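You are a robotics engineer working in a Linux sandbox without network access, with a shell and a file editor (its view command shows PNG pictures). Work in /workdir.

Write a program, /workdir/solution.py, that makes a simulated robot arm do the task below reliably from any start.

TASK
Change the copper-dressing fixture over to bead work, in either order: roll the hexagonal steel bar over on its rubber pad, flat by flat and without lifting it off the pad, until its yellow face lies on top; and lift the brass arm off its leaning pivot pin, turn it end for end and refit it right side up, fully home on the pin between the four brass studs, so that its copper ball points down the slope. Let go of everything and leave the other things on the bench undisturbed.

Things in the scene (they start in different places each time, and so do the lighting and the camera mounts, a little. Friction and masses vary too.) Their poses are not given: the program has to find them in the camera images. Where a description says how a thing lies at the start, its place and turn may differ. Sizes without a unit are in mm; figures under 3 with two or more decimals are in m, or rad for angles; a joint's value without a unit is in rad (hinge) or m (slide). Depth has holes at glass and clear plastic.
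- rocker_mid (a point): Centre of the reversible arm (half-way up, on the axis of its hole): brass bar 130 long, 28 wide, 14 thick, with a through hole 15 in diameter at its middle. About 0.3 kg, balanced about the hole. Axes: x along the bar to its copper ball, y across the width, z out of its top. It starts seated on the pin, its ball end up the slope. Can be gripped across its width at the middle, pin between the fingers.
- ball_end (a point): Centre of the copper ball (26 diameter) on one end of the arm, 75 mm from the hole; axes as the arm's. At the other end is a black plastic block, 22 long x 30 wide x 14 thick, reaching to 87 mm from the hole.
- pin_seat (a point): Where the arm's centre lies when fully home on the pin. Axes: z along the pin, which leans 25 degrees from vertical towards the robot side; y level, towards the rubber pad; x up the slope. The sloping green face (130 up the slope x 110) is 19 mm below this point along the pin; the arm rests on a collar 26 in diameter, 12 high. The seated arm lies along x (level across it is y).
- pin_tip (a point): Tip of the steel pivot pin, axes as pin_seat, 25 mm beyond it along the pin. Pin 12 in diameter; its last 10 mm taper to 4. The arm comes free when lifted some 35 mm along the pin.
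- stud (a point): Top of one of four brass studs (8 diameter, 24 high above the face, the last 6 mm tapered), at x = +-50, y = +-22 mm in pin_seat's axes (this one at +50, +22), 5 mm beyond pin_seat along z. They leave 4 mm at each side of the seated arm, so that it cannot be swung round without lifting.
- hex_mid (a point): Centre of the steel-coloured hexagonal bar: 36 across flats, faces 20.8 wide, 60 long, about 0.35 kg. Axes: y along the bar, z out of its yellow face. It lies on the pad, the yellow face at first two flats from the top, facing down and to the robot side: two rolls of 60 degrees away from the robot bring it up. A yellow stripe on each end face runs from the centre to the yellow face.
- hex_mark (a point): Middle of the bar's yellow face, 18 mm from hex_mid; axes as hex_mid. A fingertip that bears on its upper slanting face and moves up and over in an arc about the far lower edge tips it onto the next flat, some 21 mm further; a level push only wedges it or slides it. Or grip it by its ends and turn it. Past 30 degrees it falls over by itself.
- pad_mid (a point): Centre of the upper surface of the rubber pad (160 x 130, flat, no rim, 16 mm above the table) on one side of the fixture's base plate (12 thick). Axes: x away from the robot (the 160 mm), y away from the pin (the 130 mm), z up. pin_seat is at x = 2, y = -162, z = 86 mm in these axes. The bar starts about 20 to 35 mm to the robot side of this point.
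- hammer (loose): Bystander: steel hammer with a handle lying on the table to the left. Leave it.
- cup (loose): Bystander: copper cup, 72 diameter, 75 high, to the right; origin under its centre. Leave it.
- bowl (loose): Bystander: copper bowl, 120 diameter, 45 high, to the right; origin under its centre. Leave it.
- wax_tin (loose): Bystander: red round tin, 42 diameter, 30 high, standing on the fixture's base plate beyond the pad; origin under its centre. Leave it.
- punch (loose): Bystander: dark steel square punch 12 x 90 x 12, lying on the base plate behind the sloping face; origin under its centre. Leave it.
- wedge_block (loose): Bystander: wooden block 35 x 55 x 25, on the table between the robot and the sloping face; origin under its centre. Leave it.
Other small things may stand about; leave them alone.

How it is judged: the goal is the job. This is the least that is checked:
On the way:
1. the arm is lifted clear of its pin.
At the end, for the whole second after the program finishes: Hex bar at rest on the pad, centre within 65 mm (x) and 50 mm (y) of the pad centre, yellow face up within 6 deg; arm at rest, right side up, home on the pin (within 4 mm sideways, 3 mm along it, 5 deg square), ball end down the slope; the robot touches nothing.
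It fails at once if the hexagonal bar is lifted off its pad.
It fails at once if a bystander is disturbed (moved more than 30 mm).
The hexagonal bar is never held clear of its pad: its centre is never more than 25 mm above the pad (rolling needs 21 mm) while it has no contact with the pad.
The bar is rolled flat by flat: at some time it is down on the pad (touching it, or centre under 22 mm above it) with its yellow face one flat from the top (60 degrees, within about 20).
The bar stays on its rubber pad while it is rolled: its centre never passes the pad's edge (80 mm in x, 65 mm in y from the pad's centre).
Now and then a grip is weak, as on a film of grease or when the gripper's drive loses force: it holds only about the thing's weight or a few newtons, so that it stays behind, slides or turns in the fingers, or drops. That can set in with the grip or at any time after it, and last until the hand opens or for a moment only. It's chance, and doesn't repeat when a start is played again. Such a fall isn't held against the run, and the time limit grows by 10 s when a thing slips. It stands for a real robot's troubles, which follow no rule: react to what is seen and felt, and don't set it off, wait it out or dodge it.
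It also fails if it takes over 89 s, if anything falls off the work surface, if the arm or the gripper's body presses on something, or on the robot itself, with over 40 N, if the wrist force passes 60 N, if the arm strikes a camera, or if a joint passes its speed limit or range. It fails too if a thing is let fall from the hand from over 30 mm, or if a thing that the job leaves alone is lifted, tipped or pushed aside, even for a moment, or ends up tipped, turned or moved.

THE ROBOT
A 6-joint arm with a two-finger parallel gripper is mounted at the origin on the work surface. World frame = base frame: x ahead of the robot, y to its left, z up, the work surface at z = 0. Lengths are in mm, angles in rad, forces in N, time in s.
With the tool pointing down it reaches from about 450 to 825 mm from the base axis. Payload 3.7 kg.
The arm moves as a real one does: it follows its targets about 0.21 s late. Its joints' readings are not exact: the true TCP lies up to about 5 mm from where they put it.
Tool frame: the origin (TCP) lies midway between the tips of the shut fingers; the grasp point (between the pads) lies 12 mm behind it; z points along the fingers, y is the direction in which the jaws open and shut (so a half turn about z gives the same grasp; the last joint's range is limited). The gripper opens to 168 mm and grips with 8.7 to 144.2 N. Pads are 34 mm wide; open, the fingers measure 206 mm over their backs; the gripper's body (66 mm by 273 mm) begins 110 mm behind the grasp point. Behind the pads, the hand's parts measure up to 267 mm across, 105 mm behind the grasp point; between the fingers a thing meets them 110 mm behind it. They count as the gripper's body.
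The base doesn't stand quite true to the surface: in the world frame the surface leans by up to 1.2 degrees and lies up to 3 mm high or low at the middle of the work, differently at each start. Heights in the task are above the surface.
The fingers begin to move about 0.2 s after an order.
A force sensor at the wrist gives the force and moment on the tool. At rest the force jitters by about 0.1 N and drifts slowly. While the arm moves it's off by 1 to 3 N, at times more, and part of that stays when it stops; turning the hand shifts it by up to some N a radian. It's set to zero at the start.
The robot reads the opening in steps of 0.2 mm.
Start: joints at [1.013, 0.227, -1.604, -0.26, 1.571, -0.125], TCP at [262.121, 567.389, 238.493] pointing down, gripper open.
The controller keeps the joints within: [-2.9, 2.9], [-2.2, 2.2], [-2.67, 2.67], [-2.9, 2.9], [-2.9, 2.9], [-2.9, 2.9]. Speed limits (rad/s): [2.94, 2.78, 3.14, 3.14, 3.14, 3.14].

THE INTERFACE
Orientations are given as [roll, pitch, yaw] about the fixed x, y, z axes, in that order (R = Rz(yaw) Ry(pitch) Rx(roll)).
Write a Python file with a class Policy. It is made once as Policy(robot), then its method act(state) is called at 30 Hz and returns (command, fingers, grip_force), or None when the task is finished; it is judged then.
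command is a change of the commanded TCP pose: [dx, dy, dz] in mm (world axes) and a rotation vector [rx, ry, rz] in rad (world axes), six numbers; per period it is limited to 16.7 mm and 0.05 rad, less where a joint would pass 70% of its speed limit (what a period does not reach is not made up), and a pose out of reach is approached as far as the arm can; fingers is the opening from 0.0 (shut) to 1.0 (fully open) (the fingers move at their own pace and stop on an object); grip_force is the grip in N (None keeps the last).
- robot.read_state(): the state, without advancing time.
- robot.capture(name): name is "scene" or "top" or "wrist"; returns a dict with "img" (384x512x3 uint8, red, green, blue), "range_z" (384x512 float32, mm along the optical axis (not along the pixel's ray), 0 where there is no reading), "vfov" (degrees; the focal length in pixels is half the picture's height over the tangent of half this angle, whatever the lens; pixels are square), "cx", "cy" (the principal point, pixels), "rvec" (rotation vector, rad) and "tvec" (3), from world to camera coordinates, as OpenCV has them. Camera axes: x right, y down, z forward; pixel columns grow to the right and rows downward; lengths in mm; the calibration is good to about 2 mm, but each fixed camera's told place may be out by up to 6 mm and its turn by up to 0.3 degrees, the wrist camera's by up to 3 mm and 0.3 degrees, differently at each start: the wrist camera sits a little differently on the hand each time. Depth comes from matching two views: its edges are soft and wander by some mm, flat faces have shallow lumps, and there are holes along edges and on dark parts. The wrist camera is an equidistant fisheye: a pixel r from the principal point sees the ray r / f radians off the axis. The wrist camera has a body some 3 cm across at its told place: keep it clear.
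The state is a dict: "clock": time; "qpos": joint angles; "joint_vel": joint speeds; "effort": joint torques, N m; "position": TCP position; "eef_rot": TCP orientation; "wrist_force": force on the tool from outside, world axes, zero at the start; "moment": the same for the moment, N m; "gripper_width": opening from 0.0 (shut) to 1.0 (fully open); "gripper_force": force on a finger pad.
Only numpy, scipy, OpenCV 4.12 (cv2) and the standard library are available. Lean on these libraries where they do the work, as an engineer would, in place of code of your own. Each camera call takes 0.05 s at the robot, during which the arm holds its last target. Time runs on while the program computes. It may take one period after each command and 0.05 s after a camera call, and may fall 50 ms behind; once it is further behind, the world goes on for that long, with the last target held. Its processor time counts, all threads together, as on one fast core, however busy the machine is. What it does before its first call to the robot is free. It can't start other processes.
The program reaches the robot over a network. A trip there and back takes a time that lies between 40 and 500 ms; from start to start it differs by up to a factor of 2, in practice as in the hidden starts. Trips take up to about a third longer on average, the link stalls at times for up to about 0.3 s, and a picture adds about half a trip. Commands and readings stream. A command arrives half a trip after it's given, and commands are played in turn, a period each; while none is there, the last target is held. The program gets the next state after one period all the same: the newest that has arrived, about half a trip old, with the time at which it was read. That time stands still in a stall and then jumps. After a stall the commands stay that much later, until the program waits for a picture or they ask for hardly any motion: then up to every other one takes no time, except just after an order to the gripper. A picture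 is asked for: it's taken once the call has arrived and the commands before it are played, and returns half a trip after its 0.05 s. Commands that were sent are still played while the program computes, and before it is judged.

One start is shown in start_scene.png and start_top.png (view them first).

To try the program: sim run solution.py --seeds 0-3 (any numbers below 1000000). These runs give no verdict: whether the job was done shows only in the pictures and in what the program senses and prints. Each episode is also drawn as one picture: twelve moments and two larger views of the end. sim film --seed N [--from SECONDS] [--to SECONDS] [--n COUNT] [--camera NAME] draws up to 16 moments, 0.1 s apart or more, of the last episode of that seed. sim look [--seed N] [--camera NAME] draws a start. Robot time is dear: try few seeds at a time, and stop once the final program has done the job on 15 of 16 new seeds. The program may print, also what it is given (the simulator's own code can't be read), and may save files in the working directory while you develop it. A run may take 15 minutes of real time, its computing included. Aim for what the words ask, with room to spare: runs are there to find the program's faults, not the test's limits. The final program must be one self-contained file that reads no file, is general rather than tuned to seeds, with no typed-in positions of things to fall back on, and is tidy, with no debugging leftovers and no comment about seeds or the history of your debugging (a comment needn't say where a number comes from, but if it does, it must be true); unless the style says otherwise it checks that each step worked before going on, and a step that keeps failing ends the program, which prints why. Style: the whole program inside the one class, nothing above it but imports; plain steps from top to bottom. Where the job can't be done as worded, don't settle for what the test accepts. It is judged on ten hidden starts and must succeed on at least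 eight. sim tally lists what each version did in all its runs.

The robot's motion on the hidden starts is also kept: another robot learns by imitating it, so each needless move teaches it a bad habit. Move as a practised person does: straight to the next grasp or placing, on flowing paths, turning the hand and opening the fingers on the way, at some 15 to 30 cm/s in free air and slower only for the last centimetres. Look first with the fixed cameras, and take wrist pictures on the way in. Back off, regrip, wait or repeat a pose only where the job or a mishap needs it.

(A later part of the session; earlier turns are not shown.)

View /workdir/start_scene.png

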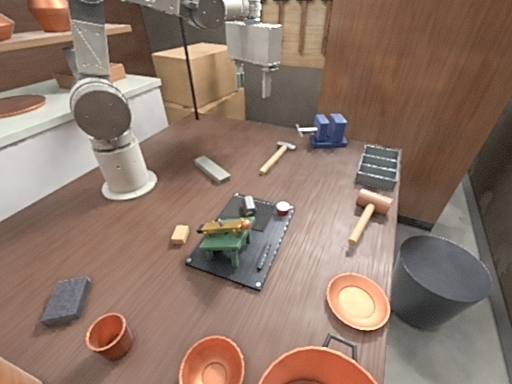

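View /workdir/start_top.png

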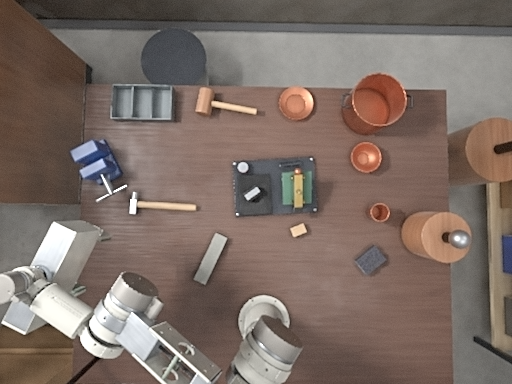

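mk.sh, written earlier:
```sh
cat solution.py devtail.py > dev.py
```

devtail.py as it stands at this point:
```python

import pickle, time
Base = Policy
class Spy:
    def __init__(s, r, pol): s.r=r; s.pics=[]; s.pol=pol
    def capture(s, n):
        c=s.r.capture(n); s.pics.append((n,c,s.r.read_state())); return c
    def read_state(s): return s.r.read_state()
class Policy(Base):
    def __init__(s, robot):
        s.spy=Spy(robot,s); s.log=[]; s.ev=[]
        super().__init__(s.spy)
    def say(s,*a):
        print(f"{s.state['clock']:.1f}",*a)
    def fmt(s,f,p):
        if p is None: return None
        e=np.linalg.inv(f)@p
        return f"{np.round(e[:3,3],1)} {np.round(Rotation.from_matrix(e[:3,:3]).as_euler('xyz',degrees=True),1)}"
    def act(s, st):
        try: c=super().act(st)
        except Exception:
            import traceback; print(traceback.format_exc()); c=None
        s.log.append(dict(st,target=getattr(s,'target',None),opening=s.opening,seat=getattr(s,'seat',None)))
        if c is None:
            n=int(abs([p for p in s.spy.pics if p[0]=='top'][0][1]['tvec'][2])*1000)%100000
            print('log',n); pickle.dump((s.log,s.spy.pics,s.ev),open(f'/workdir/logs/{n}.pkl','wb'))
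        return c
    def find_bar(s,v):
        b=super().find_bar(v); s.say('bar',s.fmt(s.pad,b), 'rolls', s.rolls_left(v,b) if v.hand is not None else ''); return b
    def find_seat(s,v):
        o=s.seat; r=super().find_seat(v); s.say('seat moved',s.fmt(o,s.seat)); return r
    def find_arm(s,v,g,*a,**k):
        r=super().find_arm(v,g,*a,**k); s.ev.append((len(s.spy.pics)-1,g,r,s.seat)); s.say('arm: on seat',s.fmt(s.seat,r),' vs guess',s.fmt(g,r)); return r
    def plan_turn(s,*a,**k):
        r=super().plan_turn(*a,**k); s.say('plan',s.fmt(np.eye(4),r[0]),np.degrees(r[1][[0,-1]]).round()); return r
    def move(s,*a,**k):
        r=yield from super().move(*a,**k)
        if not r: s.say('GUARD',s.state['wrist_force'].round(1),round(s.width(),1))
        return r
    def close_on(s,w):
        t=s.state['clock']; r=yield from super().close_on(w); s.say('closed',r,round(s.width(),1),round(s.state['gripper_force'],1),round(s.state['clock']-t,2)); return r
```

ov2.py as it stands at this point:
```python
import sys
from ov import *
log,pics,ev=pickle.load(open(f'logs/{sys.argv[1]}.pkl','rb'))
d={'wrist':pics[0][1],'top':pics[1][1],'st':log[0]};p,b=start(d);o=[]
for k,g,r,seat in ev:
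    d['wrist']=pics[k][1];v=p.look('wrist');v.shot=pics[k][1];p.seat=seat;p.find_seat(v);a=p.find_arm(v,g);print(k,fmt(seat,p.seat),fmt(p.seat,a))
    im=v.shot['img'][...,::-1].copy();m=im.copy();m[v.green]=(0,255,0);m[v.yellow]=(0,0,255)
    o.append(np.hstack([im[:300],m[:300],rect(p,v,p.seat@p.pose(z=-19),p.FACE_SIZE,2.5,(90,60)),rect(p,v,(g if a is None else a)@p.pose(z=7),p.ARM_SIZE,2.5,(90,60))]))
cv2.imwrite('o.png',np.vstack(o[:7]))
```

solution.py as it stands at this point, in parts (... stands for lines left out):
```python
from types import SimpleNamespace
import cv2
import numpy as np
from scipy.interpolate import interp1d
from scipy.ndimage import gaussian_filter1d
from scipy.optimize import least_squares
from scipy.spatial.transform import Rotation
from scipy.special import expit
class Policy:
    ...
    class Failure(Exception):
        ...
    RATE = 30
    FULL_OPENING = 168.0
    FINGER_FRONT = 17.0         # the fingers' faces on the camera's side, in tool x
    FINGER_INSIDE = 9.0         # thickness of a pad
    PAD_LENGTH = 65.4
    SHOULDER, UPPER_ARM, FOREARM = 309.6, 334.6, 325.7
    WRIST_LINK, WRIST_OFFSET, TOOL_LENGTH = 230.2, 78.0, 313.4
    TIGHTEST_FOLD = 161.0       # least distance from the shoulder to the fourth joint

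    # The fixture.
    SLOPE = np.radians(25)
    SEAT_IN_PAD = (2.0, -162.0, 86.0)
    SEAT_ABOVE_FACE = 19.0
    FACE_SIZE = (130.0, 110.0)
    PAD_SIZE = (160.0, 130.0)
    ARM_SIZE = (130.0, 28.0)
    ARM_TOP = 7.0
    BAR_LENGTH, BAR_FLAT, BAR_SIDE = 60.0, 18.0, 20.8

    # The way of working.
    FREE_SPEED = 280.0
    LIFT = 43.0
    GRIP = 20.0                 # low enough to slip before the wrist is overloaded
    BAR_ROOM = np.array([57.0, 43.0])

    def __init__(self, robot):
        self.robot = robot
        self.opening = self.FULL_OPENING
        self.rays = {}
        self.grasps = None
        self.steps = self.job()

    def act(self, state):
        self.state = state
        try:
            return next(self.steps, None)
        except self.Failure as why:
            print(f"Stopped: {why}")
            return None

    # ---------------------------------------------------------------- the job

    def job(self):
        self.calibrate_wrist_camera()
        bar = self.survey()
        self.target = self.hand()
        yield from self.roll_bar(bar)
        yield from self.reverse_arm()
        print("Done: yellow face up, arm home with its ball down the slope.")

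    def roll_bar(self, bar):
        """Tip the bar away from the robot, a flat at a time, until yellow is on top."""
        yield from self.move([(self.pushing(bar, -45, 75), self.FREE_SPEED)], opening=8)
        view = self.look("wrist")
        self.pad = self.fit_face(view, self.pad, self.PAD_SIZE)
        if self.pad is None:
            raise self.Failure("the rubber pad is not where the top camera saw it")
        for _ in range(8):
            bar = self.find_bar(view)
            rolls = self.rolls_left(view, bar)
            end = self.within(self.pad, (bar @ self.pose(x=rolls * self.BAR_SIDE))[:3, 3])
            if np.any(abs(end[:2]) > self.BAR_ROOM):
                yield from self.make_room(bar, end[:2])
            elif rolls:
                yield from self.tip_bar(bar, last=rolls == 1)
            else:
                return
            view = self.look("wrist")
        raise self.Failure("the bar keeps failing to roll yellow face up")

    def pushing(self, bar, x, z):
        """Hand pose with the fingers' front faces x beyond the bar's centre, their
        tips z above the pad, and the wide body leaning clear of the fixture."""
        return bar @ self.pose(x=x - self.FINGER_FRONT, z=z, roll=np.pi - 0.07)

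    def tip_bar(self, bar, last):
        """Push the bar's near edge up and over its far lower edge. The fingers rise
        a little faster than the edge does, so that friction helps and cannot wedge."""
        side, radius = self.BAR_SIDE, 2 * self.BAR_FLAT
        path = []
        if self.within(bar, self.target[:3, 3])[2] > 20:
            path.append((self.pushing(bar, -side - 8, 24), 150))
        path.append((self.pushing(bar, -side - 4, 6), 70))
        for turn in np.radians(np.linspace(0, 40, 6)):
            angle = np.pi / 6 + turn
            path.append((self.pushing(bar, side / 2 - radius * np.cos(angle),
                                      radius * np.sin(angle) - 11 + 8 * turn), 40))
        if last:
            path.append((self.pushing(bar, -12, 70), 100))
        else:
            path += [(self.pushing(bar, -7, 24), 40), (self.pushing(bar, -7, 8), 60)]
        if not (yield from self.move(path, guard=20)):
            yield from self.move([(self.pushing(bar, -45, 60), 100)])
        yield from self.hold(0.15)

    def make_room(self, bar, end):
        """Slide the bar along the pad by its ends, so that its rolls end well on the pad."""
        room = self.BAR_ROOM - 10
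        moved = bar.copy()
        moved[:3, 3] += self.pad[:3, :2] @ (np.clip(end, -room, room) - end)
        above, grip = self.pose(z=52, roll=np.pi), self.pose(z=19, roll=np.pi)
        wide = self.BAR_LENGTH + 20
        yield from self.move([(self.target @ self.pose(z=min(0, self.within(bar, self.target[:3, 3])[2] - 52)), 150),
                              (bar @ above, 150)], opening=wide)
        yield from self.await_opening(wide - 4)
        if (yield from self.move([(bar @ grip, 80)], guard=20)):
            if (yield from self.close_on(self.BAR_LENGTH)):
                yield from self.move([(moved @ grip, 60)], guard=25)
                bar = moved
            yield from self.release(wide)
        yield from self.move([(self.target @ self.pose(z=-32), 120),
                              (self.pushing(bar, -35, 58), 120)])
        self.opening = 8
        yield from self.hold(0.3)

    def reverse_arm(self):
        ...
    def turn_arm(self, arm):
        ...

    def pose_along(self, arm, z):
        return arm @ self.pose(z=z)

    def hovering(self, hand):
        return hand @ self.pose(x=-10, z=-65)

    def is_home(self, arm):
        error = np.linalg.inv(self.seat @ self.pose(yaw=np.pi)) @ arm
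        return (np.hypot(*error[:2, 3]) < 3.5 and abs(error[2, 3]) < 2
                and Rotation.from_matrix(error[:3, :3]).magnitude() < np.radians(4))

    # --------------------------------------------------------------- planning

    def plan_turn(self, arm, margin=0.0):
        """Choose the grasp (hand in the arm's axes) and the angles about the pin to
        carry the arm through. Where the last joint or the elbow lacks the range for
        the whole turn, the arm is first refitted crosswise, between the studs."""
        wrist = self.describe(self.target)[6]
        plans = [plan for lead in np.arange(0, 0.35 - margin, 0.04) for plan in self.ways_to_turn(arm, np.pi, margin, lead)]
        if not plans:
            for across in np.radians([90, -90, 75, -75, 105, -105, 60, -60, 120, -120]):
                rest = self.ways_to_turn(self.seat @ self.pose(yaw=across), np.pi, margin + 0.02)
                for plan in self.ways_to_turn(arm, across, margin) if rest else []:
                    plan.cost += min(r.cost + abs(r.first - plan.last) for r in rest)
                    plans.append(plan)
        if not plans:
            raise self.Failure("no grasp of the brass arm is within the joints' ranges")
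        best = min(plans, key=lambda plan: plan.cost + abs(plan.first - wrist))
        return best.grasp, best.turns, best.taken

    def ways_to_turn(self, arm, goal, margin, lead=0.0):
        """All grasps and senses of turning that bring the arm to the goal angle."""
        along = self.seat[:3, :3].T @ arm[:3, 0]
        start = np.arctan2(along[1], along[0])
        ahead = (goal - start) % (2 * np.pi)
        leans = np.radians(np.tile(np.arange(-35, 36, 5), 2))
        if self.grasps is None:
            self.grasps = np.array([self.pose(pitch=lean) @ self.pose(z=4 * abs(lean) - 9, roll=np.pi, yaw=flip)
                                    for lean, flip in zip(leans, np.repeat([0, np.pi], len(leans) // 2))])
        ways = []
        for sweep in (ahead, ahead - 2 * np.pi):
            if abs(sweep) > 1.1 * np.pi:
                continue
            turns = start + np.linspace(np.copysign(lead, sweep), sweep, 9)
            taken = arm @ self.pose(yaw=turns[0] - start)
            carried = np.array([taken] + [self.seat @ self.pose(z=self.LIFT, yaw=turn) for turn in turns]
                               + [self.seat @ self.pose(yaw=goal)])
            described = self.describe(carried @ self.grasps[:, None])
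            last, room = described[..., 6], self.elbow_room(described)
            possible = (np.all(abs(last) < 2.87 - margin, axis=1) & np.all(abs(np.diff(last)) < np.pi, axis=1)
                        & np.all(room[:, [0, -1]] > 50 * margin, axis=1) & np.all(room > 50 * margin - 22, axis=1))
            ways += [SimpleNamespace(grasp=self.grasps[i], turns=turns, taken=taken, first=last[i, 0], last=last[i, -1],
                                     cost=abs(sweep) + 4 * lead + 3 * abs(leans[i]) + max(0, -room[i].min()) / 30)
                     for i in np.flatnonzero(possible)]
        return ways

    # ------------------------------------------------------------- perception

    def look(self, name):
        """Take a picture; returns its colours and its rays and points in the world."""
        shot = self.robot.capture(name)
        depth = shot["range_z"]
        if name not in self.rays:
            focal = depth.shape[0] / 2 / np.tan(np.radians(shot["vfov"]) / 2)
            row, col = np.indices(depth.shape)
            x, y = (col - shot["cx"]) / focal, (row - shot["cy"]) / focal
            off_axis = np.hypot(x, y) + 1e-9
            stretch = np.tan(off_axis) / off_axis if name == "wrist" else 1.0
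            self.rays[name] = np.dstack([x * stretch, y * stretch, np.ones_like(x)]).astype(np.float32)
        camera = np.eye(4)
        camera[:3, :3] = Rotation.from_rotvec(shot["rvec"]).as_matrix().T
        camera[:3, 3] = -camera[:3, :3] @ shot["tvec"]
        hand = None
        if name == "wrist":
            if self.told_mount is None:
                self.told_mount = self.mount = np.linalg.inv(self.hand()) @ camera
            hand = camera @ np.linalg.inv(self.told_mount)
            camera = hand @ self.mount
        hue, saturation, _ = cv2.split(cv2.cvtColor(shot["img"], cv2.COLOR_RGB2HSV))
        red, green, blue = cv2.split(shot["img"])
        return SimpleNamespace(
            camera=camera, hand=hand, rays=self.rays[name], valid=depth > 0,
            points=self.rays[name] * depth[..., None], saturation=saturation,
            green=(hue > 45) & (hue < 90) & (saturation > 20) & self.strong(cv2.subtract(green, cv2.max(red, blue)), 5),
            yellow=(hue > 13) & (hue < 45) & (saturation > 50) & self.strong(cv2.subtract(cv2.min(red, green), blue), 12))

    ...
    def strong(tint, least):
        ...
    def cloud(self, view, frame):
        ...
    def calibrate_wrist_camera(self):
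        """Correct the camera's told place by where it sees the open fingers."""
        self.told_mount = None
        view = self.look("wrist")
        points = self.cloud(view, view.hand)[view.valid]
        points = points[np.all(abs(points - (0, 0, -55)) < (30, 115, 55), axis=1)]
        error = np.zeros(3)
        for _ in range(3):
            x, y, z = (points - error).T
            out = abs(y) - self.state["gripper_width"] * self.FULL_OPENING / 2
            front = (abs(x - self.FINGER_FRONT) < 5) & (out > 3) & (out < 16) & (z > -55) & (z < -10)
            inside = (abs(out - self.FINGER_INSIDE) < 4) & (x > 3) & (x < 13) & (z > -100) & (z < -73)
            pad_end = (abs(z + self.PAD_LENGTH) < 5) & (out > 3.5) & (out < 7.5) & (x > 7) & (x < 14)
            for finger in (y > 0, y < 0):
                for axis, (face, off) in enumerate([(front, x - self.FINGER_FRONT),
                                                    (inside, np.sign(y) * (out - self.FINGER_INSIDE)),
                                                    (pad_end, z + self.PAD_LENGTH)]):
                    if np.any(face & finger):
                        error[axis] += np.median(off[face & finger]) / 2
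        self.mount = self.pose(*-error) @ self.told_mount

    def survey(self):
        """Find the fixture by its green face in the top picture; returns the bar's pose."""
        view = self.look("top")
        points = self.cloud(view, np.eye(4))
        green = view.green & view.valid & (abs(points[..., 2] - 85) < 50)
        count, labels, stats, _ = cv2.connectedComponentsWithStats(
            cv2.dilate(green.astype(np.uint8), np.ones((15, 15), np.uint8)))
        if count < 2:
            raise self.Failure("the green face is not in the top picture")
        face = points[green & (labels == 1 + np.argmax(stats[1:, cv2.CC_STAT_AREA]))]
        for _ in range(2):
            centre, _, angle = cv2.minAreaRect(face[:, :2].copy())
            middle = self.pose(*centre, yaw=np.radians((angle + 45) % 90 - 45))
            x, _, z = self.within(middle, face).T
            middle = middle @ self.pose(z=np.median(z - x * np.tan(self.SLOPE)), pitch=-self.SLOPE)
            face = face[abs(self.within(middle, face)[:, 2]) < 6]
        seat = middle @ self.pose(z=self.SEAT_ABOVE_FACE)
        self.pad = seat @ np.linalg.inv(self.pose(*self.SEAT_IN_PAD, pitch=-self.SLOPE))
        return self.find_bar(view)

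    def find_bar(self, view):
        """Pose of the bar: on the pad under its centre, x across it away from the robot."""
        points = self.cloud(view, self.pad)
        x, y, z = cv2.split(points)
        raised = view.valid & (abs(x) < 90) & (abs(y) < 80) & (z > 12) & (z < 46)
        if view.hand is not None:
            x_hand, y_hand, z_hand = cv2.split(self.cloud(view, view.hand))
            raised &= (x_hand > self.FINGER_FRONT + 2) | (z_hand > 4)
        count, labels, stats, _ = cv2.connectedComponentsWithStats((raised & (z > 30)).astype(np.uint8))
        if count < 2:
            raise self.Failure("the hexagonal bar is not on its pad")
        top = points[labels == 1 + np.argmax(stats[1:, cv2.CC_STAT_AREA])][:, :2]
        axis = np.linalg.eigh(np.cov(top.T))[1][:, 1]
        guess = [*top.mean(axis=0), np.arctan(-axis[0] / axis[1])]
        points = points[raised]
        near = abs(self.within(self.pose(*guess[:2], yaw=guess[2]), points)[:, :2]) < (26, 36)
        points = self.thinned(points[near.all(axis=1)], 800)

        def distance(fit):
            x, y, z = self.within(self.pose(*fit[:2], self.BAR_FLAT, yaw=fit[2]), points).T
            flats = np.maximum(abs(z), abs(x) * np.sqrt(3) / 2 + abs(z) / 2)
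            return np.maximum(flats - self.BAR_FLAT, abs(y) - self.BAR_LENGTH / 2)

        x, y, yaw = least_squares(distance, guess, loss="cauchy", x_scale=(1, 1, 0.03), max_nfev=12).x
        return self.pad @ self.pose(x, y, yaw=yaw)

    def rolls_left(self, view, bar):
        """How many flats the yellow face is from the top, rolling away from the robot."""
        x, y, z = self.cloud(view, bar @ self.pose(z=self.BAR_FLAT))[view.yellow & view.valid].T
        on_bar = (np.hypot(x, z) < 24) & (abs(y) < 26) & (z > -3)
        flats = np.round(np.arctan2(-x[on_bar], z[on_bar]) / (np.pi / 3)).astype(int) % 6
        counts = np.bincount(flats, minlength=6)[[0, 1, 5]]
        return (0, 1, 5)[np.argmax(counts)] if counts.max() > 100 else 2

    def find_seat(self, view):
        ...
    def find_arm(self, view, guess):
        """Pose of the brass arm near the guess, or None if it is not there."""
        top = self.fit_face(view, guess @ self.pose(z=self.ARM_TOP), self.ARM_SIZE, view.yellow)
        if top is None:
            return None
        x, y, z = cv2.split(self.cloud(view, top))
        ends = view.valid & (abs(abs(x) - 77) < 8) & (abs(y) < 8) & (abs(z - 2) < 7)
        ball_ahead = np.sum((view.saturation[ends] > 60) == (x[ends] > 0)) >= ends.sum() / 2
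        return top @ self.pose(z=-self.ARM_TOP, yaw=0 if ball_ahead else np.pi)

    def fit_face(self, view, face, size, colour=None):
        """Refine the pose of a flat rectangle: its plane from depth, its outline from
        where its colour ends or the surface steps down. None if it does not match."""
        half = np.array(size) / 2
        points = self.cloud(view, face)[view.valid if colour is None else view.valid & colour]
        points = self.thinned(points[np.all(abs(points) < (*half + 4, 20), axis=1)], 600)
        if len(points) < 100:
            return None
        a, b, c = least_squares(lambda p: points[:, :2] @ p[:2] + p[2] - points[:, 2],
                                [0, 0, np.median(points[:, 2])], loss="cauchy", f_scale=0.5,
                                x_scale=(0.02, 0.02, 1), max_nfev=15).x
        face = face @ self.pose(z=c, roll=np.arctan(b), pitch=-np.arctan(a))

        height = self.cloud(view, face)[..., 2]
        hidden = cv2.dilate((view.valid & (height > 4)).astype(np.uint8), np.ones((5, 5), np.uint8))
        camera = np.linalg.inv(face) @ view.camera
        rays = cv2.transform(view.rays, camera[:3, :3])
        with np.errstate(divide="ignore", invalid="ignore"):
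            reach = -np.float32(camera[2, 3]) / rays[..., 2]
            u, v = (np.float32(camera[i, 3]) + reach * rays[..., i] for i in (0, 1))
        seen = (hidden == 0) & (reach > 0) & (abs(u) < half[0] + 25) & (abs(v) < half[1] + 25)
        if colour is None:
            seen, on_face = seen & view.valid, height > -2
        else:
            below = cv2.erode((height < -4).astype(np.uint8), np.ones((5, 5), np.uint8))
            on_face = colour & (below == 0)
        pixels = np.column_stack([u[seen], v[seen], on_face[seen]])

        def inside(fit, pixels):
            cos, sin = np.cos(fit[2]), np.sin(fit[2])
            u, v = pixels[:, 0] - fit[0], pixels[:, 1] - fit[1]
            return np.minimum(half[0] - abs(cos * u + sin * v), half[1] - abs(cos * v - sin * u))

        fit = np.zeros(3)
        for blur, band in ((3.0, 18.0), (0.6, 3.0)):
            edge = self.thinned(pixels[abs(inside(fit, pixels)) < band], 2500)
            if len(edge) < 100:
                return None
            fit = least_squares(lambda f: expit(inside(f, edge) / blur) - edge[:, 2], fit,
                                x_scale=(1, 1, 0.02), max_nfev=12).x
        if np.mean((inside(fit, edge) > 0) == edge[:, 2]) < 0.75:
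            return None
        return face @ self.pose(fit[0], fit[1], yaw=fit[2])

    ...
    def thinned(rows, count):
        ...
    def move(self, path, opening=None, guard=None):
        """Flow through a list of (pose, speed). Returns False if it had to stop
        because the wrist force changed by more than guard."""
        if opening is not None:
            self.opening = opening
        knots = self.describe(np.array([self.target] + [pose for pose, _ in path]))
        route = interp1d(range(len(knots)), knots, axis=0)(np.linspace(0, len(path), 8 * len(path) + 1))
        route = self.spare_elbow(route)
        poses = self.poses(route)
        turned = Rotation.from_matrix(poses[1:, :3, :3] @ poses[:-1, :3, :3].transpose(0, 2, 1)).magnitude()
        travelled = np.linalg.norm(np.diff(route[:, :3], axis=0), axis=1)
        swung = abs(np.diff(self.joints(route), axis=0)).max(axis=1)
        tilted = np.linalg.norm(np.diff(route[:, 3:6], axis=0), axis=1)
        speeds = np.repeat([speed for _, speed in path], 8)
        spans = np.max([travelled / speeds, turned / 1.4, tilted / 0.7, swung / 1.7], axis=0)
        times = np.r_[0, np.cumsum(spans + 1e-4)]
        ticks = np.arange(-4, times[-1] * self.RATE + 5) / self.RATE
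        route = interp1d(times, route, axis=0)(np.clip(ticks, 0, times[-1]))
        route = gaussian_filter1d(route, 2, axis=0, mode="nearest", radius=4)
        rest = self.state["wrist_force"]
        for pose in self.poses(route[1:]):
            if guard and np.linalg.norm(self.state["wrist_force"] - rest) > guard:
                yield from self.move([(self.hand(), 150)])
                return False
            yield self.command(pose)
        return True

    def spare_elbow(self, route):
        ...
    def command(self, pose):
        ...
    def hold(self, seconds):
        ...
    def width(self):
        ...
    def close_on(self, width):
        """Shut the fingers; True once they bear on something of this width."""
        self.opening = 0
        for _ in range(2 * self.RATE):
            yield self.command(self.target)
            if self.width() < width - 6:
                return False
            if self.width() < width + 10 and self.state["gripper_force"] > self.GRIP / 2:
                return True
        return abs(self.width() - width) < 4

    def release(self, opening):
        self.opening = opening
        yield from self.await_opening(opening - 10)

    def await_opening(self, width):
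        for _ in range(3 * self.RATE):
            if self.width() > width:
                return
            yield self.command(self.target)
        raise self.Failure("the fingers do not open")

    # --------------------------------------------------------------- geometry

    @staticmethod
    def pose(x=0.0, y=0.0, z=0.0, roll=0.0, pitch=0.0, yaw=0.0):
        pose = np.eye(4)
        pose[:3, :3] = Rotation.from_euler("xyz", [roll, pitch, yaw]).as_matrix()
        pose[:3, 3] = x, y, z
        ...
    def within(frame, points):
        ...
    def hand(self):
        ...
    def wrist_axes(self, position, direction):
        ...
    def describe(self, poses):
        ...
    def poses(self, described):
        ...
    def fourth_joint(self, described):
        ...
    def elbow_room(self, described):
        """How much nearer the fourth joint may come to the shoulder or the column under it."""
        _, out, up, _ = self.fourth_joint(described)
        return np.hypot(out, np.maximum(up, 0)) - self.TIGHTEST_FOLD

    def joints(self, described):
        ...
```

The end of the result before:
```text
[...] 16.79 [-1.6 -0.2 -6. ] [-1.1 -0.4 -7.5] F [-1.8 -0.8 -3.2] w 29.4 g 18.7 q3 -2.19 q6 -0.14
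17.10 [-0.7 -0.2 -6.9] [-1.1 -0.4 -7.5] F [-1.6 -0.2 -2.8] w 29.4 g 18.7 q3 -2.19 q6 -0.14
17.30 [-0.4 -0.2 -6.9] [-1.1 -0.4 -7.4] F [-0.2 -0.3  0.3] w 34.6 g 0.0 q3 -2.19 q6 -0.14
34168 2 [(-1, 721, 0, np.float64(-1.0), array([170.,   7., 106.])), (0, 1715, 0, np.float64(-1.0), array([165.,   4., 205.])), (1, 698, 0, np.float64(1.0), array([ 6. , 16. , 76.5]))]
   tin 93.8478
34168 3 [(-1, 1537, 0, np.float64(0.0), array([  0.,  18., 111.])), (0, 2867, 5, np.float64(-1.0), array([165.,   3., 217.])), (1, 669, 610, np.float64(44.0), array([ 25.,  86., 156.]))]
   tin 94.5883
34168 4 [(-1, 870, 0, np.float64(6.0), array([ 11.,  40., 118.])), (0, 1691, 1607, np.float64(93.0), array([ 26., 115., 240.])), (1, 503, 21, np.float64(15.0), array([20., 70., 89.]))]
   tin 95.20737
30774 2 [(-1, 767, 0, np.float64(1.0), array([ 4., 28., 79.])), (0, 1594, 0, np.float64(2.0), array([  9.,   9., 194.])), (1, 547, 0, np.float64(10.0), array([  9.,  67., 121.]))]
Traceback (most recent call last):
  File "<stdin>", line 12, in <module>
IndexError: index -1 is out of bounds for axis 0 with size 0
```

```bash
cd /workdir; python3 - <<'E'
s=open('solution.py').read()
def rep(a,b):
    global s
    assert s.count(a)>=1,a
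    s=s.replace(a,b)
def between(a,b,new):
    global s
    i=s.index(a);j=s.index(b,i);s=s[:i]+new+s[j:]
between("    # The way of working.","    def act(",'''    # The way of working.
    FREE_SPEED = 280.0
    LIFT = 41.0                 # how far up the pin the arm is carried
    CLEAR = 36.0                # above this it is off the pin
    GRIP = 15.0                 # low enough to slip before the wrist is overloaded
    BAR_ROOM = (61.0, 46.0)     # how far from the pad's centre the bar may end

    def __init__(self, robot):
        self.robot = robot
        self.opening = self.FULL_OPENING
        self.rays = {}
        self.mount = self.told_mount = None
        self.lifted_clear = False
        self.leans = np.radians(np.tile(np.arange(-35, 36, 5), 2))
        flips = np.repeat([0, np.pi], len(self.leans) // 2)
        self.grasps = np.array([self.pose(pitch=lean) @ self.pose(z=4 * abs(lean) - 9, roll=np.pi, yaw=flip)
                                for lean, flip in zip(self.leans, flips)])
        self.steps = self.job()

''')
rep("        self.told_mount = None\n        view","        view")
between("    def roll_bar(","    def pushing(",'''    def roll_bar(self, bar):
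        """Tip the bar away from the robot, a flat at a time, until yellow is on top."""
        yield from self.move([(self.pushing(bar, -40, 70), self.FREE_SPEED)], opening=8)
        view = self.look("wrist")
        self.pad = self.fit_face(view, self.pad, self.PAD_SIZE)
        if self.pad is None:
            raise self.Failure("the rubber pad is not where the top camera saw it")
        for _ in range(8):
            bar = self.find_bar(view)
            rolls = self.rolls_left(view, bar)
            end = bar @ self.pose(x=rolls * self.BAR_SIDE)
            if np.any(self.overrun(view, end, spare=1.5 * rolls)):
                yield from self.slide_bar(bar, -self.overrun(view, end, spare=12))
            elif rolls:
                yield from self.tip_bar(bar, last=rolls == 1)
            else:
                return
            view = self.look("wrist")
        raise self.Failure("the bar keeps failing to roll yellow face up")

    def overrun(self, view, end, spare):
        """By how much (pad x, y) a bar ending here lacks room, on the pad or to things beyond it."""
        place, room = self.within(self.pad, end[:3, 3])[:2], np.subtract(self.BAR_ROOM, spare)
        over = place - np.clip(place, -room, room)
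        x, y, z = cv2.split(self.cloud(view, end))
        beyond = view.valid & (self.cloud(view, self.pad)[..., 0] > self.PAD_SIZE[0] / 2 + 4)
        ahead = x[beyond & (abs(y) < self.BAR_LENGTH / 2 + 3) & (z > 8) & (z < 45)]
        if len(ahead) > 50:
            lacking = self.BAR_SIDE + 3 + spare - np.partition(ahead, 20)[20]
            over[0] = max(over[0], lacking) if lacking > 0 else over[0]
        return over

''')
rep("            path.append((self.pushing(bar, -12, 70), 100))","            path.append((self.pushing(bar, -12, 60), 100))")
between("    def make_room(","    def is_home(",'''    def slide_bar(self, bar, shift):
        """Take the bar by its ends and slide it along the pad by shift (pad x, y)."""
        moved = bar.copy()
        moved[:3, 3] += self.pad[:3, :2] @ shift
        grip, behind = self.pose(z=19, roll=np.pi), self.pose(x=-48, z=19, roll=np.pi)
        wide = self.BAR_LENGTH + 18
        yield from self.set_fingers(wide)
        if (yield from self.move([(bar @ grip @ self.pose(x=-20, z=-15), 150), (bar @ grip, 80)], guard=20)):
            if (yield from self.close_on(self.BAR_LENGTH)):
                yield from self.move([(moved @ grip, 70)], guard=20)
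                yield from self.hold(0.15)
                bar = moved
            yield from self.set_fingers(wide)
        yield from self.move([(bar @ behind, 150)])
        yield from self.set_fingers(8)

    def reverse_arm(self):
        """Turn the arm until it is home on its pin with the ball down the slope."""
        self.seat = self.pad @ self.pose(*self.SEAT_IN_PAD, pitch=-self.SLOPE)
        plan = self.plan_turn(self.seat, margin=0.02)
        hover = self.hovering(plan.hand)
        risen = self.pose(z=max(0, 55 - self.within(self.pad, self.target[:3, 3])[2])) @ self.target
        over = self.poses(np.average(self.describe(np.array([risen, hover])), 0, (2, 1))[None])[0]
        over[2, 3] = hover[2, 3] - 5
        yield from self.move([(risen, 150), (over, self.FREE_SPEED), (hover, self.FREE_SPEED)], opening=plan.opening)
        for _ in range(7):
            view = self.look("wrist")
            self.find_seat(view)
            arm = self.find_arm(view)
            if arm is None:
                arm = yield from self.search_for_arm()
            if self.lifted_clear and self.is_home(arm):
                return
            yield from self.turn_arm(arm)
        raise self.Failure("the arm keeps failing to go home on its pin")

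    def search_for_arm(self):
        """Look again from further up, where the fingers hide less."""
        high = self.pad @ self.pose(*self.SEAT_IN_PAD) @ self.pose(x=-70, z=150, roll=np.pi)
        yield from self.move([(self.target @ self.pose(z=-30), 150), (high, self.FREE_SPEED)], opening=80)
        yield from self.hold(0.2)
        arm = self.find_arm(self.look("wrist"))
        if arm is None:
            raise self.Failure("the brass arm is not to be seen lying on a broad face")
        return arm

    def turn_arm(self, arm):
        """Grip the arm, lift it off, turn it, refit it and back off for a look."""
        plan = self.plan_turn(arm)
        goal = self.seat @ self.pose(yaw=plan.turns[-1])
        path = [(plan.hand @ self.pose(z=-28), 150), (plan.hand, 70)]
        if Rotation.from_matrix(self.target[:3, :3].T @ plan.hand[:3, :3]).magnitude() > 0.3:
            path.insert(0, (self.hovering(plan.hand), self.FREE_SPEED))
        refitted = ((yield from self.move(path, opening=plan.opening, guard=25))
                    and (yield from self.close_on(self.ARM_SIZE[1]))
                    and (yield from self.carry_round(arm, plan))
                    and (yield from self.refit(plan.turns[-1])))
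        if not refitted and self.width() > 10 and self.opening == 0:
            yield from self.lower_arm()
        yield from self.set_fingers(plan.opening)
        hover = self.hovering(self.target)
        if refitted and not self.is_home(goal):
            hover = self.hovering(self.plan_turn(goal, margin=0.02).hand)
        yield from self.move([(self.target @ self.pose(z=-32), 120), (hover, 200)])

    def carry_round(self, arm, plan):
        """Lift the arm along the pin and turn it above the tip. False if it is lost."""
        rise = (self.LIFT - self.within(self.seat, arm[:3, 3])[2]) * self.seat[:3, 2]
        path = [(self.pose(*rise) @ plan.hand, 80)]
        path += [(self.on_pin(turn, self.LIFT) @ plan.grasp, 150) for turn in plan.turns[1:]]
        return (yield from self.move(path, guard=30, holding=True))

    def refit(self, turn):
        """See how the arm really lies in the fingers, then lower its hole onto the pin."""
        for _ in range(2):
            view = self.look("wrist")
            self.find_seat(view)
            arm = self.find_arm(view)
            if arm is None or np.any(abs(self.within(arm, view.hand[:3, 3])) > (35, 8, 20)):
                return False
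            grasp = np.linalg.inv(arm) @ view.hand
            self.lifted_clear |= self.within(self.seat, arm[:3, 3])[2] > self.CLEAR
            if self.lifted_clear:
                break
            yield from self.move([(self.on_pin(turn, self.LIFT) @ grasp, 60)], guard=30, holding=True)
            yield from self.hold(0.15)
        path = [(self.on_pin(turn, height) @ grasp, speed) for height, speed in ((36, 40), (20, 30), (0.5, 45))]
        if not (yield from self.move(path, guard=20, holding=True)):
            return False
        yield from self.hold(0.15)
        return True

    def lower_arm(self):
        """Bring a badly held arm down until it bears on something, so that it is not dropped."""
        height = self.within(self.seat, self.target[:3, 3])[2]
        yield from self.move([(self.pose(*-(height + 7) * self.seat[:3, 2]) @ self.target, 25)], guard=6)

    def on_pin(self, turn, height=0.0):
        return self.seat @ self.pose(z=height, yaw=turn)

    def hovering(self, hand):
        return hand @ self.pose(x=-10, z=-65)

''')
rep("self.seat @ self.pose(yaw=np.pi)) @ arm","self.on_pin(np.pi)) @ arm")
between("    def plan_turn(","    # ------------------------------------------------------------- perception",'''    def plan_turn(self, arm, margin=0.0):
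        """Choose a grasp and the angles about the pin to carry the arm through.

        The last joint's range can be a few degrees short of the half turn. The jaws
        then close that much ahead of the arm, which follows as it leaves the studs.
        Close to the robot the elbow lacks room as well; the arm is then refitted
        crosswise first, and turned the rest of the way with a second grasp.
        """
        plans = [plan for lead in np.arange(0, 0.35 - margin, 0.04)
                 for plan in self.ways_to_turn(arm, np.pi, margin, lead)]
        if not plans:
            for across in np.radians([90, -90, 75, -75, 105, -105, 60, -60, 120, -120]):
                sequels = self.ways_to_turn(self.on_pin(across), np.pi, margin + 0.02)
                for plan in self.ways_to_turn(arm, across, margin) if sequels else []:
                    plan.cost += min(sequel.cost + abs(sequel.first - plan.last) for sequel in sequels)
                    plans.append(plan)
        if not plans:
            raise self.Failure("no grasp of the brass arm is within the joints' ranges")
        now = self.describe(self.target)[6]
        return min(plans, key=lambda plan: plan.cost + abs(plan.first - now))

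    def ways_to_turn(self, arm, goal, margin, lead=0.0):
        """All grasps and senses of turning that bring the arm to the goal angle."""
        along = self.seat[:3, :3].T @ arm[:3, 0]
        start = np.arctan2(along[1], along[0])
        ahead = (goal - start) % (2 * np.pi)
        ways = []
        for sweep in (ahead, ahead - 2 * np.pi):
            if not lead <= abs(sweep) < 1.1 * np.pi:
                continue
            turns = start + np.linspace(np.copysign(lead, sweep), sweep, 9)
            carried = [arm @ self.pose(yaw=turns[0] - start)]
            carried += [self.on_pin(turn, self.LIFT) for turn in turns] + [self.on_pin(goal)]
            hands = np.array(carried) @ self.grasps[:, None]
            described = self.describe(hands)
            last, room = described[..., 6], self.elbow_room(described) - 50 * margin
            possible = (np.all(abs(last) < self.LAST_JOINT_RANGE - 0.02 - margin, axis=1)
                        & np.all(abs(np.diff(last)) < np.pi, axis=1)
                        & np.all(room[:, [0, -1]] > 0, axis=1) & np.all(room > -22, axis=1))
            costs = abs(sweep) + 4 * lead + 3 * abs(self.leans) + np.maximum(0, -room.min(axis=1)) / 30
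            ways += [SimpleNamespace(grasp=self.grasps[i], hand=hands[i, 0], turns=turns, opening=42 + 25 * lead,
                                     first=last[i, 0], last=last[i, -1], cost=costs[i])
                     for i in np.flatnonzero(possible)]
        return ways

''')
rep("    TIGHTEST_FOLD","    LAST_JOINT_RANGE = 2.89\n    TIGHTEST_FOLD")
rep("cv2.min(red, green), blue), 12))","cv2.min(red, green), blue), 20))")
between("        x, y, z = self.cloud(view, bar @ self.pose(z=self.BAR_FLAT))","    def fit_face(",'''        x, y, z = cv2.split(self.cloud(view, bar @ self.pose(z=self.BAR_FLAT)))
        on_bar = view.valid & (np.hypot(x, z) < 24) & (abs(y) < 26) & (z > -3)
        flats = np.round(np.arctan2(-x[on_bar], z[on_bar]) / (np.pi / 3)).astype(int) % 6
        share = np.bincount(flats, view.yellow[on_bar], 6) / (np.bincount(flats, minlength=6) + 50)
        return int(np.argmax(share)) if share.max() > 0.35 else 2

    def find_seat(self, view):
        """Refine the pin's pose from the green face, if enough of it shows."""
        known = self.seat @ self.pose(z=-self.SEAT_ABOVE_FACE)
        face = self.fit_face(view, known, self.FACE_SIZE, view.green)
        if face is not None and np.linalg.norm(face[:3, 3] - known[:3, 3]) < 8:
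            self.seat = face @ self.pose(z=self.SEAT_ABOVE_FACE)

    def find_arm(self, view):
        """Pose of the brass arm, wherever it is held or lies near the fixture, or None."""
        points = self.cloud(view, self.seat)
        x, y, z = cv2.split(points)
        x_hand, y_hand, z_hand = cv2.split(self.cloud(view, view.hand))
        fingers = (z_hand < -70) | ((z_hand < 3) & (abs(x_hand) < 20) & (abs(y_hand) > 13))
        brass = view.yellow & view.valid & ~fingers & (abs(x) < 280) & (abs(y) < 200)
        patch = self.largest(cv2.morphologyEx(brass.astype(np.uint8), cv2.MORPH_OPEN, np.ones((7, 7), np.uint8)))
        if patch is None:
            return None
        points = self.thinned(points[patch], 1500)
        for keep in (80, 90, 100):
            centre = points.mean(axis=0)
            axes = np.linalg.eigh(np.cov(points.T))[1]
            off = abs((points - centre) @ axes[:, 0])
            points = points[off <= np.percentile(off, keep)]
        camera, hand = np.linalg.inv(self.seat) @ view.camera, np.linalg.inv(self.seat) @ view.hand
        up = axes[:, 0] * np.sign(axes[:, 0] @ (camera[:3, 3] - centre))
        along = axes[:, 2] * np.sign(axes[:, 2] @ hand[:3, 0])
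        # The hand may hide one end; the end on the camera's side always shows.
        centre += along * (np.percentile((points - centre) @ along, 99) - self.ARM_SIZE[0] / 2)
        guess = np.eye(4)
        guess[:3] = np.column_stack([along, np.cross(up, along), up, centre])
        top = self.fit_face(view, self.seat @ guess, self.ARM_SIZE, view.yellow)
        if top is None:
            return None
        x, y, z = cv2.split(self.cloud(view, top))
        ends = view.valid & (abs(abs(x) - 77) < 8) & (abs(y) < 8) & (abs(z - 2) < 7)
        ball_ahead = np.sum((z[ends] > 1.5) == (x[ends] > 0)) >= ends.sum() / 2
        return top @ self.pose(z=-self.ARM_TOP, yaw=0 if ball_ahead else np.pi)

    @staticmethod
    def largest(mask):
        """The largest connected patch of a mask, or None if there is none worth the name."""
        count, labels, stats, _ = cv2.connectedComponentsWithStats(mask.astype(np.uint8))
        if count < 2 or stats[1:, cv2.CC_STAT_AREA].max() < 30:
            return None
        return labels == 1 + np.argmax(stats[1:, cv2.CC_STAT_AREA])

''')
rep("(z[ends] > 1.5)","(view.saturation[ends] > 60)")
between("        count, labels, stats, _ = cv2.connectedComponentsWithStats(\n            cv2.dilate(green","        for _ in range(2):\n            centre, _, angle",'''        patch = self.largest(cv2.dilate(green.astype(np.uint8), np.ones((15, 15), np.uint8)))
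        if patch is None:
            raise self.Failure("the green face is not in the top picture")
        face = points[green & patch]
''')
between("        count, labels, stats, _ = cv2.connectedComponentsWithStats((raised","        axis = np.linalg.eigh(np.cov(top",'''        patch = self.largest(raised & (z > 30))
        if patch is None:
            raise self.Failure("the hexagonal bar is not on its pad")
        top = points[patch][:, :2]
''')
rep("x_hand, y_hand, z_hand = cv2.split(self.cloud(view, view.hand))\n            raised","x_hand, _, z_hand = cv2.split(self.cloud(view, view.hand))\n            raised")
between("    def move(","        if opening is not None",'''    def move(self, path, opening=None, guard=None, holding=False):
        """Flow through a list of (pose, speed). Stops and returns False if the wrist
        force changes by more than guard, or if the arm it is holding leaves the fingers."""
''')
rep("        route = interp1d(range(len(knots))","        knots[:, 6] = np.clip(knots[:, 6], -self.LAST_JOINT_RANGE, self.LAST_JOINT_RANGE)\n        route = interp1d(range(len(knots))")
rep('''                return False
            yield self.command(pose)''','''                return False
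            if holding and self.width() < self.ARM_SIZE[1] - 4:
                return False
            yield self.command(pose)''')
between("        self.opening = 0\n","    # --------------------------------------------------------------- geometry",'''        self.opening = 0
        for _ in range(2 * self.RATE):
            yield self.command(self.target)
            if self.width() < width - 4:
                break
            if self.width() < width + 8 and self.state["gripper_force"] > 0.7 * self.GRIP:
                return True
        return False

    def set_fingers(self, opening):
        """Order an opening and wait until the fingers are nearly there."""
        self.opening = opening
        for _ in range(3 * self.RATE):
            if abs(self.width() - opening) < 8 and self.state["gripper_force"] < 2:
                return
            yield self.command(self.target)
        raise self.Failure("the fingers do not reach their opening")

''')
open('solution.py','w').write(s)
d=open('devtail.py').read()
d=d.replace("def find_arm(s,v,g,*a,**k):","def find_arm(s,v):").replace("super().find_arm(v,g,*a,**k); s.ev.append((len(s.spy.pics)-1,g,r,s.seat))","super().find_arm(v); s.ev.append((len(s.spy.pics)-1,s.seat,r,s.seat))").replace("' vs guess',s.fmt(g,r)","' tcp in arm',r is not None and s.fmt(r,v.hand)")
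d=d.replace("s.fmt(np.eye(4),r[0]),np.degrees(r[1][[0,-1]]).round()","s.fmt(np.eye(4),r.grasp),np.degrees(r.turns[[0,-1]]).round(),round(r.opening)").replace("import pickle, time","import pickle, time\nnp.set_printoptions(suppress=True)")
open('devtail.py','w').write(d)
E
sed -i 's/p.find_arm(v,g)/p.find_arm(v)/' ov2.py; for n in 34168 30774 11256; do python3 ov2.py $n; done; sh mk.sh; sim run dev.py --seeds 9,16,19,1
```

```text
5 [-0. -0. -0.] [ 0.1 -0.   0. ] [-1.   0.3  0. ] [-0.1 -0.1  0.2]
6 [-0.  0.  0.] [-0.1 -0.   0. ] [ 2.1 -2.3 42.7] [  0.    0.5 177. ]
7 [ 0. -0.  0.] [-0.  0.  0.] [-1.5  0.6  0.1] [   0.6    0.2 -179.8]
5 [ 0.  0. -0.] [-0.  0. -0.] [-1.2 -0.7  0. ] [ 0.6  0.1 -0.8]
6 [-0.  0. -0.] [-0. -0.  0.] [ 0.5  1.  42.5] [ -0.4  -0.5 170.1]
7 [ 0. -0. -0.] [-0.  0.  0.] [-0.7 -0.2 -0. ] [   0.3    0.1 -178.8]
5 [-0.4  0.2  0. ] [-0.   0.  -0.4] [-1.3 -0.2 -0.1] [-0.  -0.1  0. ]
6 [-1.3 -0.6 -0. ] [-0.2 -0.3  0.4] [ 1.8  2.3 42. ] [  0.5   0.3 -70.5]
7 [ 0.3 -0.6  0. ] [-0.1 -0.   0.1] [-1.5  0.8  0. ] [ -0.    0.1 -73.9]
8 [ 1.1 -0.5 -0.1] [ 0.2  0.  -0.3] [-0.6  1.5 43.2] [   0.3    0.  -175. ]
9 [-0.3  0.1 -0. ] [-0.   0.  -0.1] [-0.8  0.  -0. ] [   0.1    0.  -178.8]
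seed 9: ran (23.18 s, 0.15 s of it while the program computed)
  peaks (forces smoothed over 0.04 s; joint_speed as a share of its limit): {'wrist_N': 13.1, 'joint_speed': 0.44}
  printed:
    0.0 bar [ 33.9 -11.6   0. ] [ 0.   0.  -9.2] rolls 
    2.8 bar [ 33.4 -10.1  -0. ] [  0.    0.  -19.2] rolls 2
    5.4 closed True 59.8 15.4 0.52
    8.0 bar [11.2 -9.4 -0. ] [  0.    0.  -19.3] rolls 2
    10.2 bar [ 30.1 -16.8  -0. ] [  0.    0.  -19.1] rolls 1
    12.1 bar [ 50.5 -23.3  -0. ] [  0.    0.  -19.4] rolls 0
    12.1 plan [ 0.  0. -9.] [180.   0.   0.] [   0. -180.] 42
    13.5 seat moved [ 0.8 -0.9  1.3] [-0.2 -0.2 -0.3]
    13.5 arm: on seat [-1.2 -0.   0.1] [-0.2  0.2 -0.1]  tcp in arm [-6.4 15.4 52.6] [179.8   2.9  -1.7]
    13.5 plan [ 0.  0. -9.] [180.   0.   0.] [  -0. -180.] 42
    15.3 closed True 28.0 14.8 0.52
    18.3 seat moved [-0.3  0.3  0. ] [0.2 0.4 0.4]
    18.3 arm: on seat [ 0.8 -0.5 40. ] [   0.4    0.3 -175. ]  tcp in arm [ 1.2 -0.9 -7.6] [179.8  -0.1   0.9]
    21.4 seat moved [ 0.1  0.3 -0. ] [0.1 0.  0.2]
    21.4 arm: on seat [-2.7 -0.  -0. ] [   0.2    0.  -179.2]  tcp in arm [-10.8   0.4  49.2] [179.9   0.1  -0.1]
    Done: yellow face up, arm home with its ball down the slope.
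    log 36755
seed 16: ran (31.85 s, 0.29 s of it while the program computed)
  peaks (forces smoothed over 0.04 s; joint_speed as a share of its limit): {'wrist_N': 19.22, 'joint_speed': 0.49}
  printed:
    0.0 bar [ 5.2 -5.7  0. ] [0.  0.  0.9] rolls 
    2.4 bar [ 5.3 -6.8 -0. ] [0. 0. 1.] rolls 2
    4.9 bar [25.9 -6.7 -0. ] [0.  0.  1.2] rolls 1
    6.8 bar [46.8 -5.2 -0. ] [0.  0.  0.5] rolls 0
    6.8 plan [-3.8  0.  -5.4] [180.  35.   0.] [-0. 90.] 42
    7.9 seat moved [ 0. -0. -0.] [-0.  0. -0.]
    7.9 arm: on seat [ 3.1 -0.6 -0.7] [-0.   0.1  0.1]  tcp in arm [22.   5.3 54.2] [179.6  34.4  -0.5]
    7.9 plan [-3.5  0.  -6. ] [180.  30.   0.] [ 0. 90.] 42
    9.9 closed True 28.0 15.0 0.53
    11.9 seat moved [ 1.   6.2 -0.3] [ 0.1 -0.3  0.1]
    11.9 arm: on seat [-4.5 -4.9 37.2] [ 1.9 -1.7 85. ]  tcp in arm [-3.3 -0.3 -5.4] [-179.9   30.     0.4]
    14.3 plan [ 3.8  0.  -5.4] [180.  35. 180.] [ 90. 180.] 42
    17.2 seat moved [ 0. -0. -0.] [-0.  0.  0.]
    17.2 arm: on seat [-1.4 -9.5  0.4] [ 0.4  0.3 85.8]  tcp in arm [-20.7  -1.5  52.8] [-177.1   33.3 -169.9]
    17.2 plan [ 3.8  0.  -5.4] [180.  35. 180.] [ 88. 180.] 43
    19.1 closed True 28.0 15.1 0.47
    21.1 seat moved [ 0. -0. -0.] [-0.  0.  0.]
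    21.1 arm: on seat [-0.4  2.5 36.3] [ -0.4   0.5 174.1]  tcp in arm [ 5.2  0.6 -0.8] [ 179.7   35.4 -179.3]
    22.3 GUARD [  1.9 -10.5   5.1] 28.0
    22.8 GUARD [-0.4 -2.4 -0.6] 28.0
    23.9 seat moved [ 0. -0. -0.] [-0.  0.  0.]
    23.9 arm: on seat [ 1.5 -6.8 -0.4] [  -0.1   -0.3 -178.6]  tcp in arm [-22.   -4.3  72.6] [179.1  34.8 179.2]
    23.9 plan [ 1.4  0.  -8.2] [180.  10. 180.] [-179. -180.] 42
    26.3 closed True 28.0 14.9 0.52
    27.1 seat moved [ 3.  -6.8  0.8] [-0.2  0.2  0. ]
    27.1 arm: on seat [-1.6  3.1 39.2] [  -0.     0.3 -179.5]  tcp in arm [-0.6 -0.2 -7.8] [-179.8    9.8 -179.8]
    29.4 plan [ 1.4  0.  -8.2] [180.  10. 180.] [180. 180.] 42
    30.2 seat moved [-0.1 -0.1 -0. ] [ 0.1 -0.   0. ]
    30.2 arm: on seat [-2.5  0.1  0.1] [  -0.1   -0.  -179.9]  tcp in arm [-5.4 -4.3 49.1] [179.9   9.3 179.9]
    Done: yellow face up, arm home with its ball down the slope.
    log 31774
seed 19: ran (19.16 s, 0.23 s of it while the program computed)
  peaks (forces smoothed over 0.04 s; joint_speed as a share of its limit): {'wrist_N': 31.09, 'joint_speed': 0.51}
  printed:
    0.0 bar [ -5.6 -16.4   0. ] [  0.   0. -10.] rolls 
    2.2 bar [ -3.5 -18.1   0. ] [ 0.   0.  -6.7] rolls 2
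    4.7 bar [ 16.8 -20.   -0. ] [ 0.   0.  -6.9] rolls 1
    6.6 bar [ 37.8 -22.5   0. ] [ 0.   0.  -7.5] rolls 0
    6.6 plan [-3.5  0.  -6. ] [180.  30.   0.] [  0. 120.] 42
    7.8 seat moved [ 7.4 -1.4 -0.1] [-0.3 -0.2 -0.1]
    7.8 arm: on seat [-3.7  0.4  0. ] [0.4 0.3 0.1]  tcp in arm [18.4 18.6 56. ] [178.8  29.   -1.2]
    7.8 plan [-3.1  0.  -6.6] [180.  25.   0.] [  0. 120.] 42
    9.5 closed True 28.0 15.0 0.47
    11.9 seat moved [ 0.  0. -0.] [0. 0. 0.]
    11.9 arm: on seat [-1.1 -0.6 39.2] [  1.7  -3.8 115.8]  tcp in arm [-1.9 -0.7 -5.9] [-179.5   25.2    0.8]
    13.4 GUARD [-3.2  4.5 21.7] 29.2
    13.8 GUARD [ 0.1  0.  -3.6] 29.2
    15.0 seat moved [ 0.  0. -0.] [0. 0. 0.]
    15.0 arm: on seat None  tcp in arm False
    17.5 arm: on seat None  tcp in arm False
    Stopped: the brass arm is not to be seen lying on a broad face
    log 25647
seed 1: ran (19.84 s, 0.25 s of it while the program computed)
  peaks (forces smoothed over 0.04 s; joint_speed as a share of its limit): {'wrist_N': 11.89, 'joint_speed': 0.44}
  printed:
    0.0 bar [  2.6 -12.4   0. ] [ 0.   0.  26.6] rolls 
    2.9 bar [  9.  -12.9   0. ] [ 0.   0.  25.4] rolls 2
    5.4 bar [28.1 -3.7  0. ] [ 0.   0.  25.7] rolls 1
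    7.3 bar [47.   6.6  0. ] [ 0.   0.  25.4] rolls 0
    7.3 plan [ 0.  0. -9.] [180.   0. 180.] [  7. 180.] 45
    10.4 seat moved [-0.  -0.8  1. ] [-0.1 -0.1  0.7]
    10.4 arm: on seat [-1.4 -0.6  0.2] [ 0.4 -0.3 -0.6]  tcp in arm [11.8  5.7 54.7] [-179.8   -1.2 -168. ]
    10.4 plan [ 0.  0. -9.] [180.   0. 180.] [  6. 180.] 45
    12.2 closed True 30.3 13.6 0.49
    15.2 seat moved [0.1 0.3 0.1] [ 0.2  0.1 -0.8]
    15.2 arm: on seat [ 2.6 -2.1 40.6] [  0.5   0.2 175.7]  tcp in arm [ 2.9 -1.6 -7.8] [-179.7    0.   179.5]
    18.1 seat moved [ 0.  -0.3  0. ] [-0.  -0.1  0.5]
    18.1 arm: on seat [0.5 0.7 0.1] [ -0.2  -0.  179.4]  tcp in arm [ 7.8 -1.2 48.9] [-180.    -0.2  179.6]
    Done: yellow face up, arm home with its ball down the slope.
    log 35197
seed 1 drawn, picture: /workdir/pics/film_34_1.png
seed 9 drawn, picture: /workdir/pics/film_34_9.png
seed 16 drawn, picture: /workdir/pics/film_34_16.png
seed 19 drawn, picture: /workdir/pics/film_34_19.png
4 run
```

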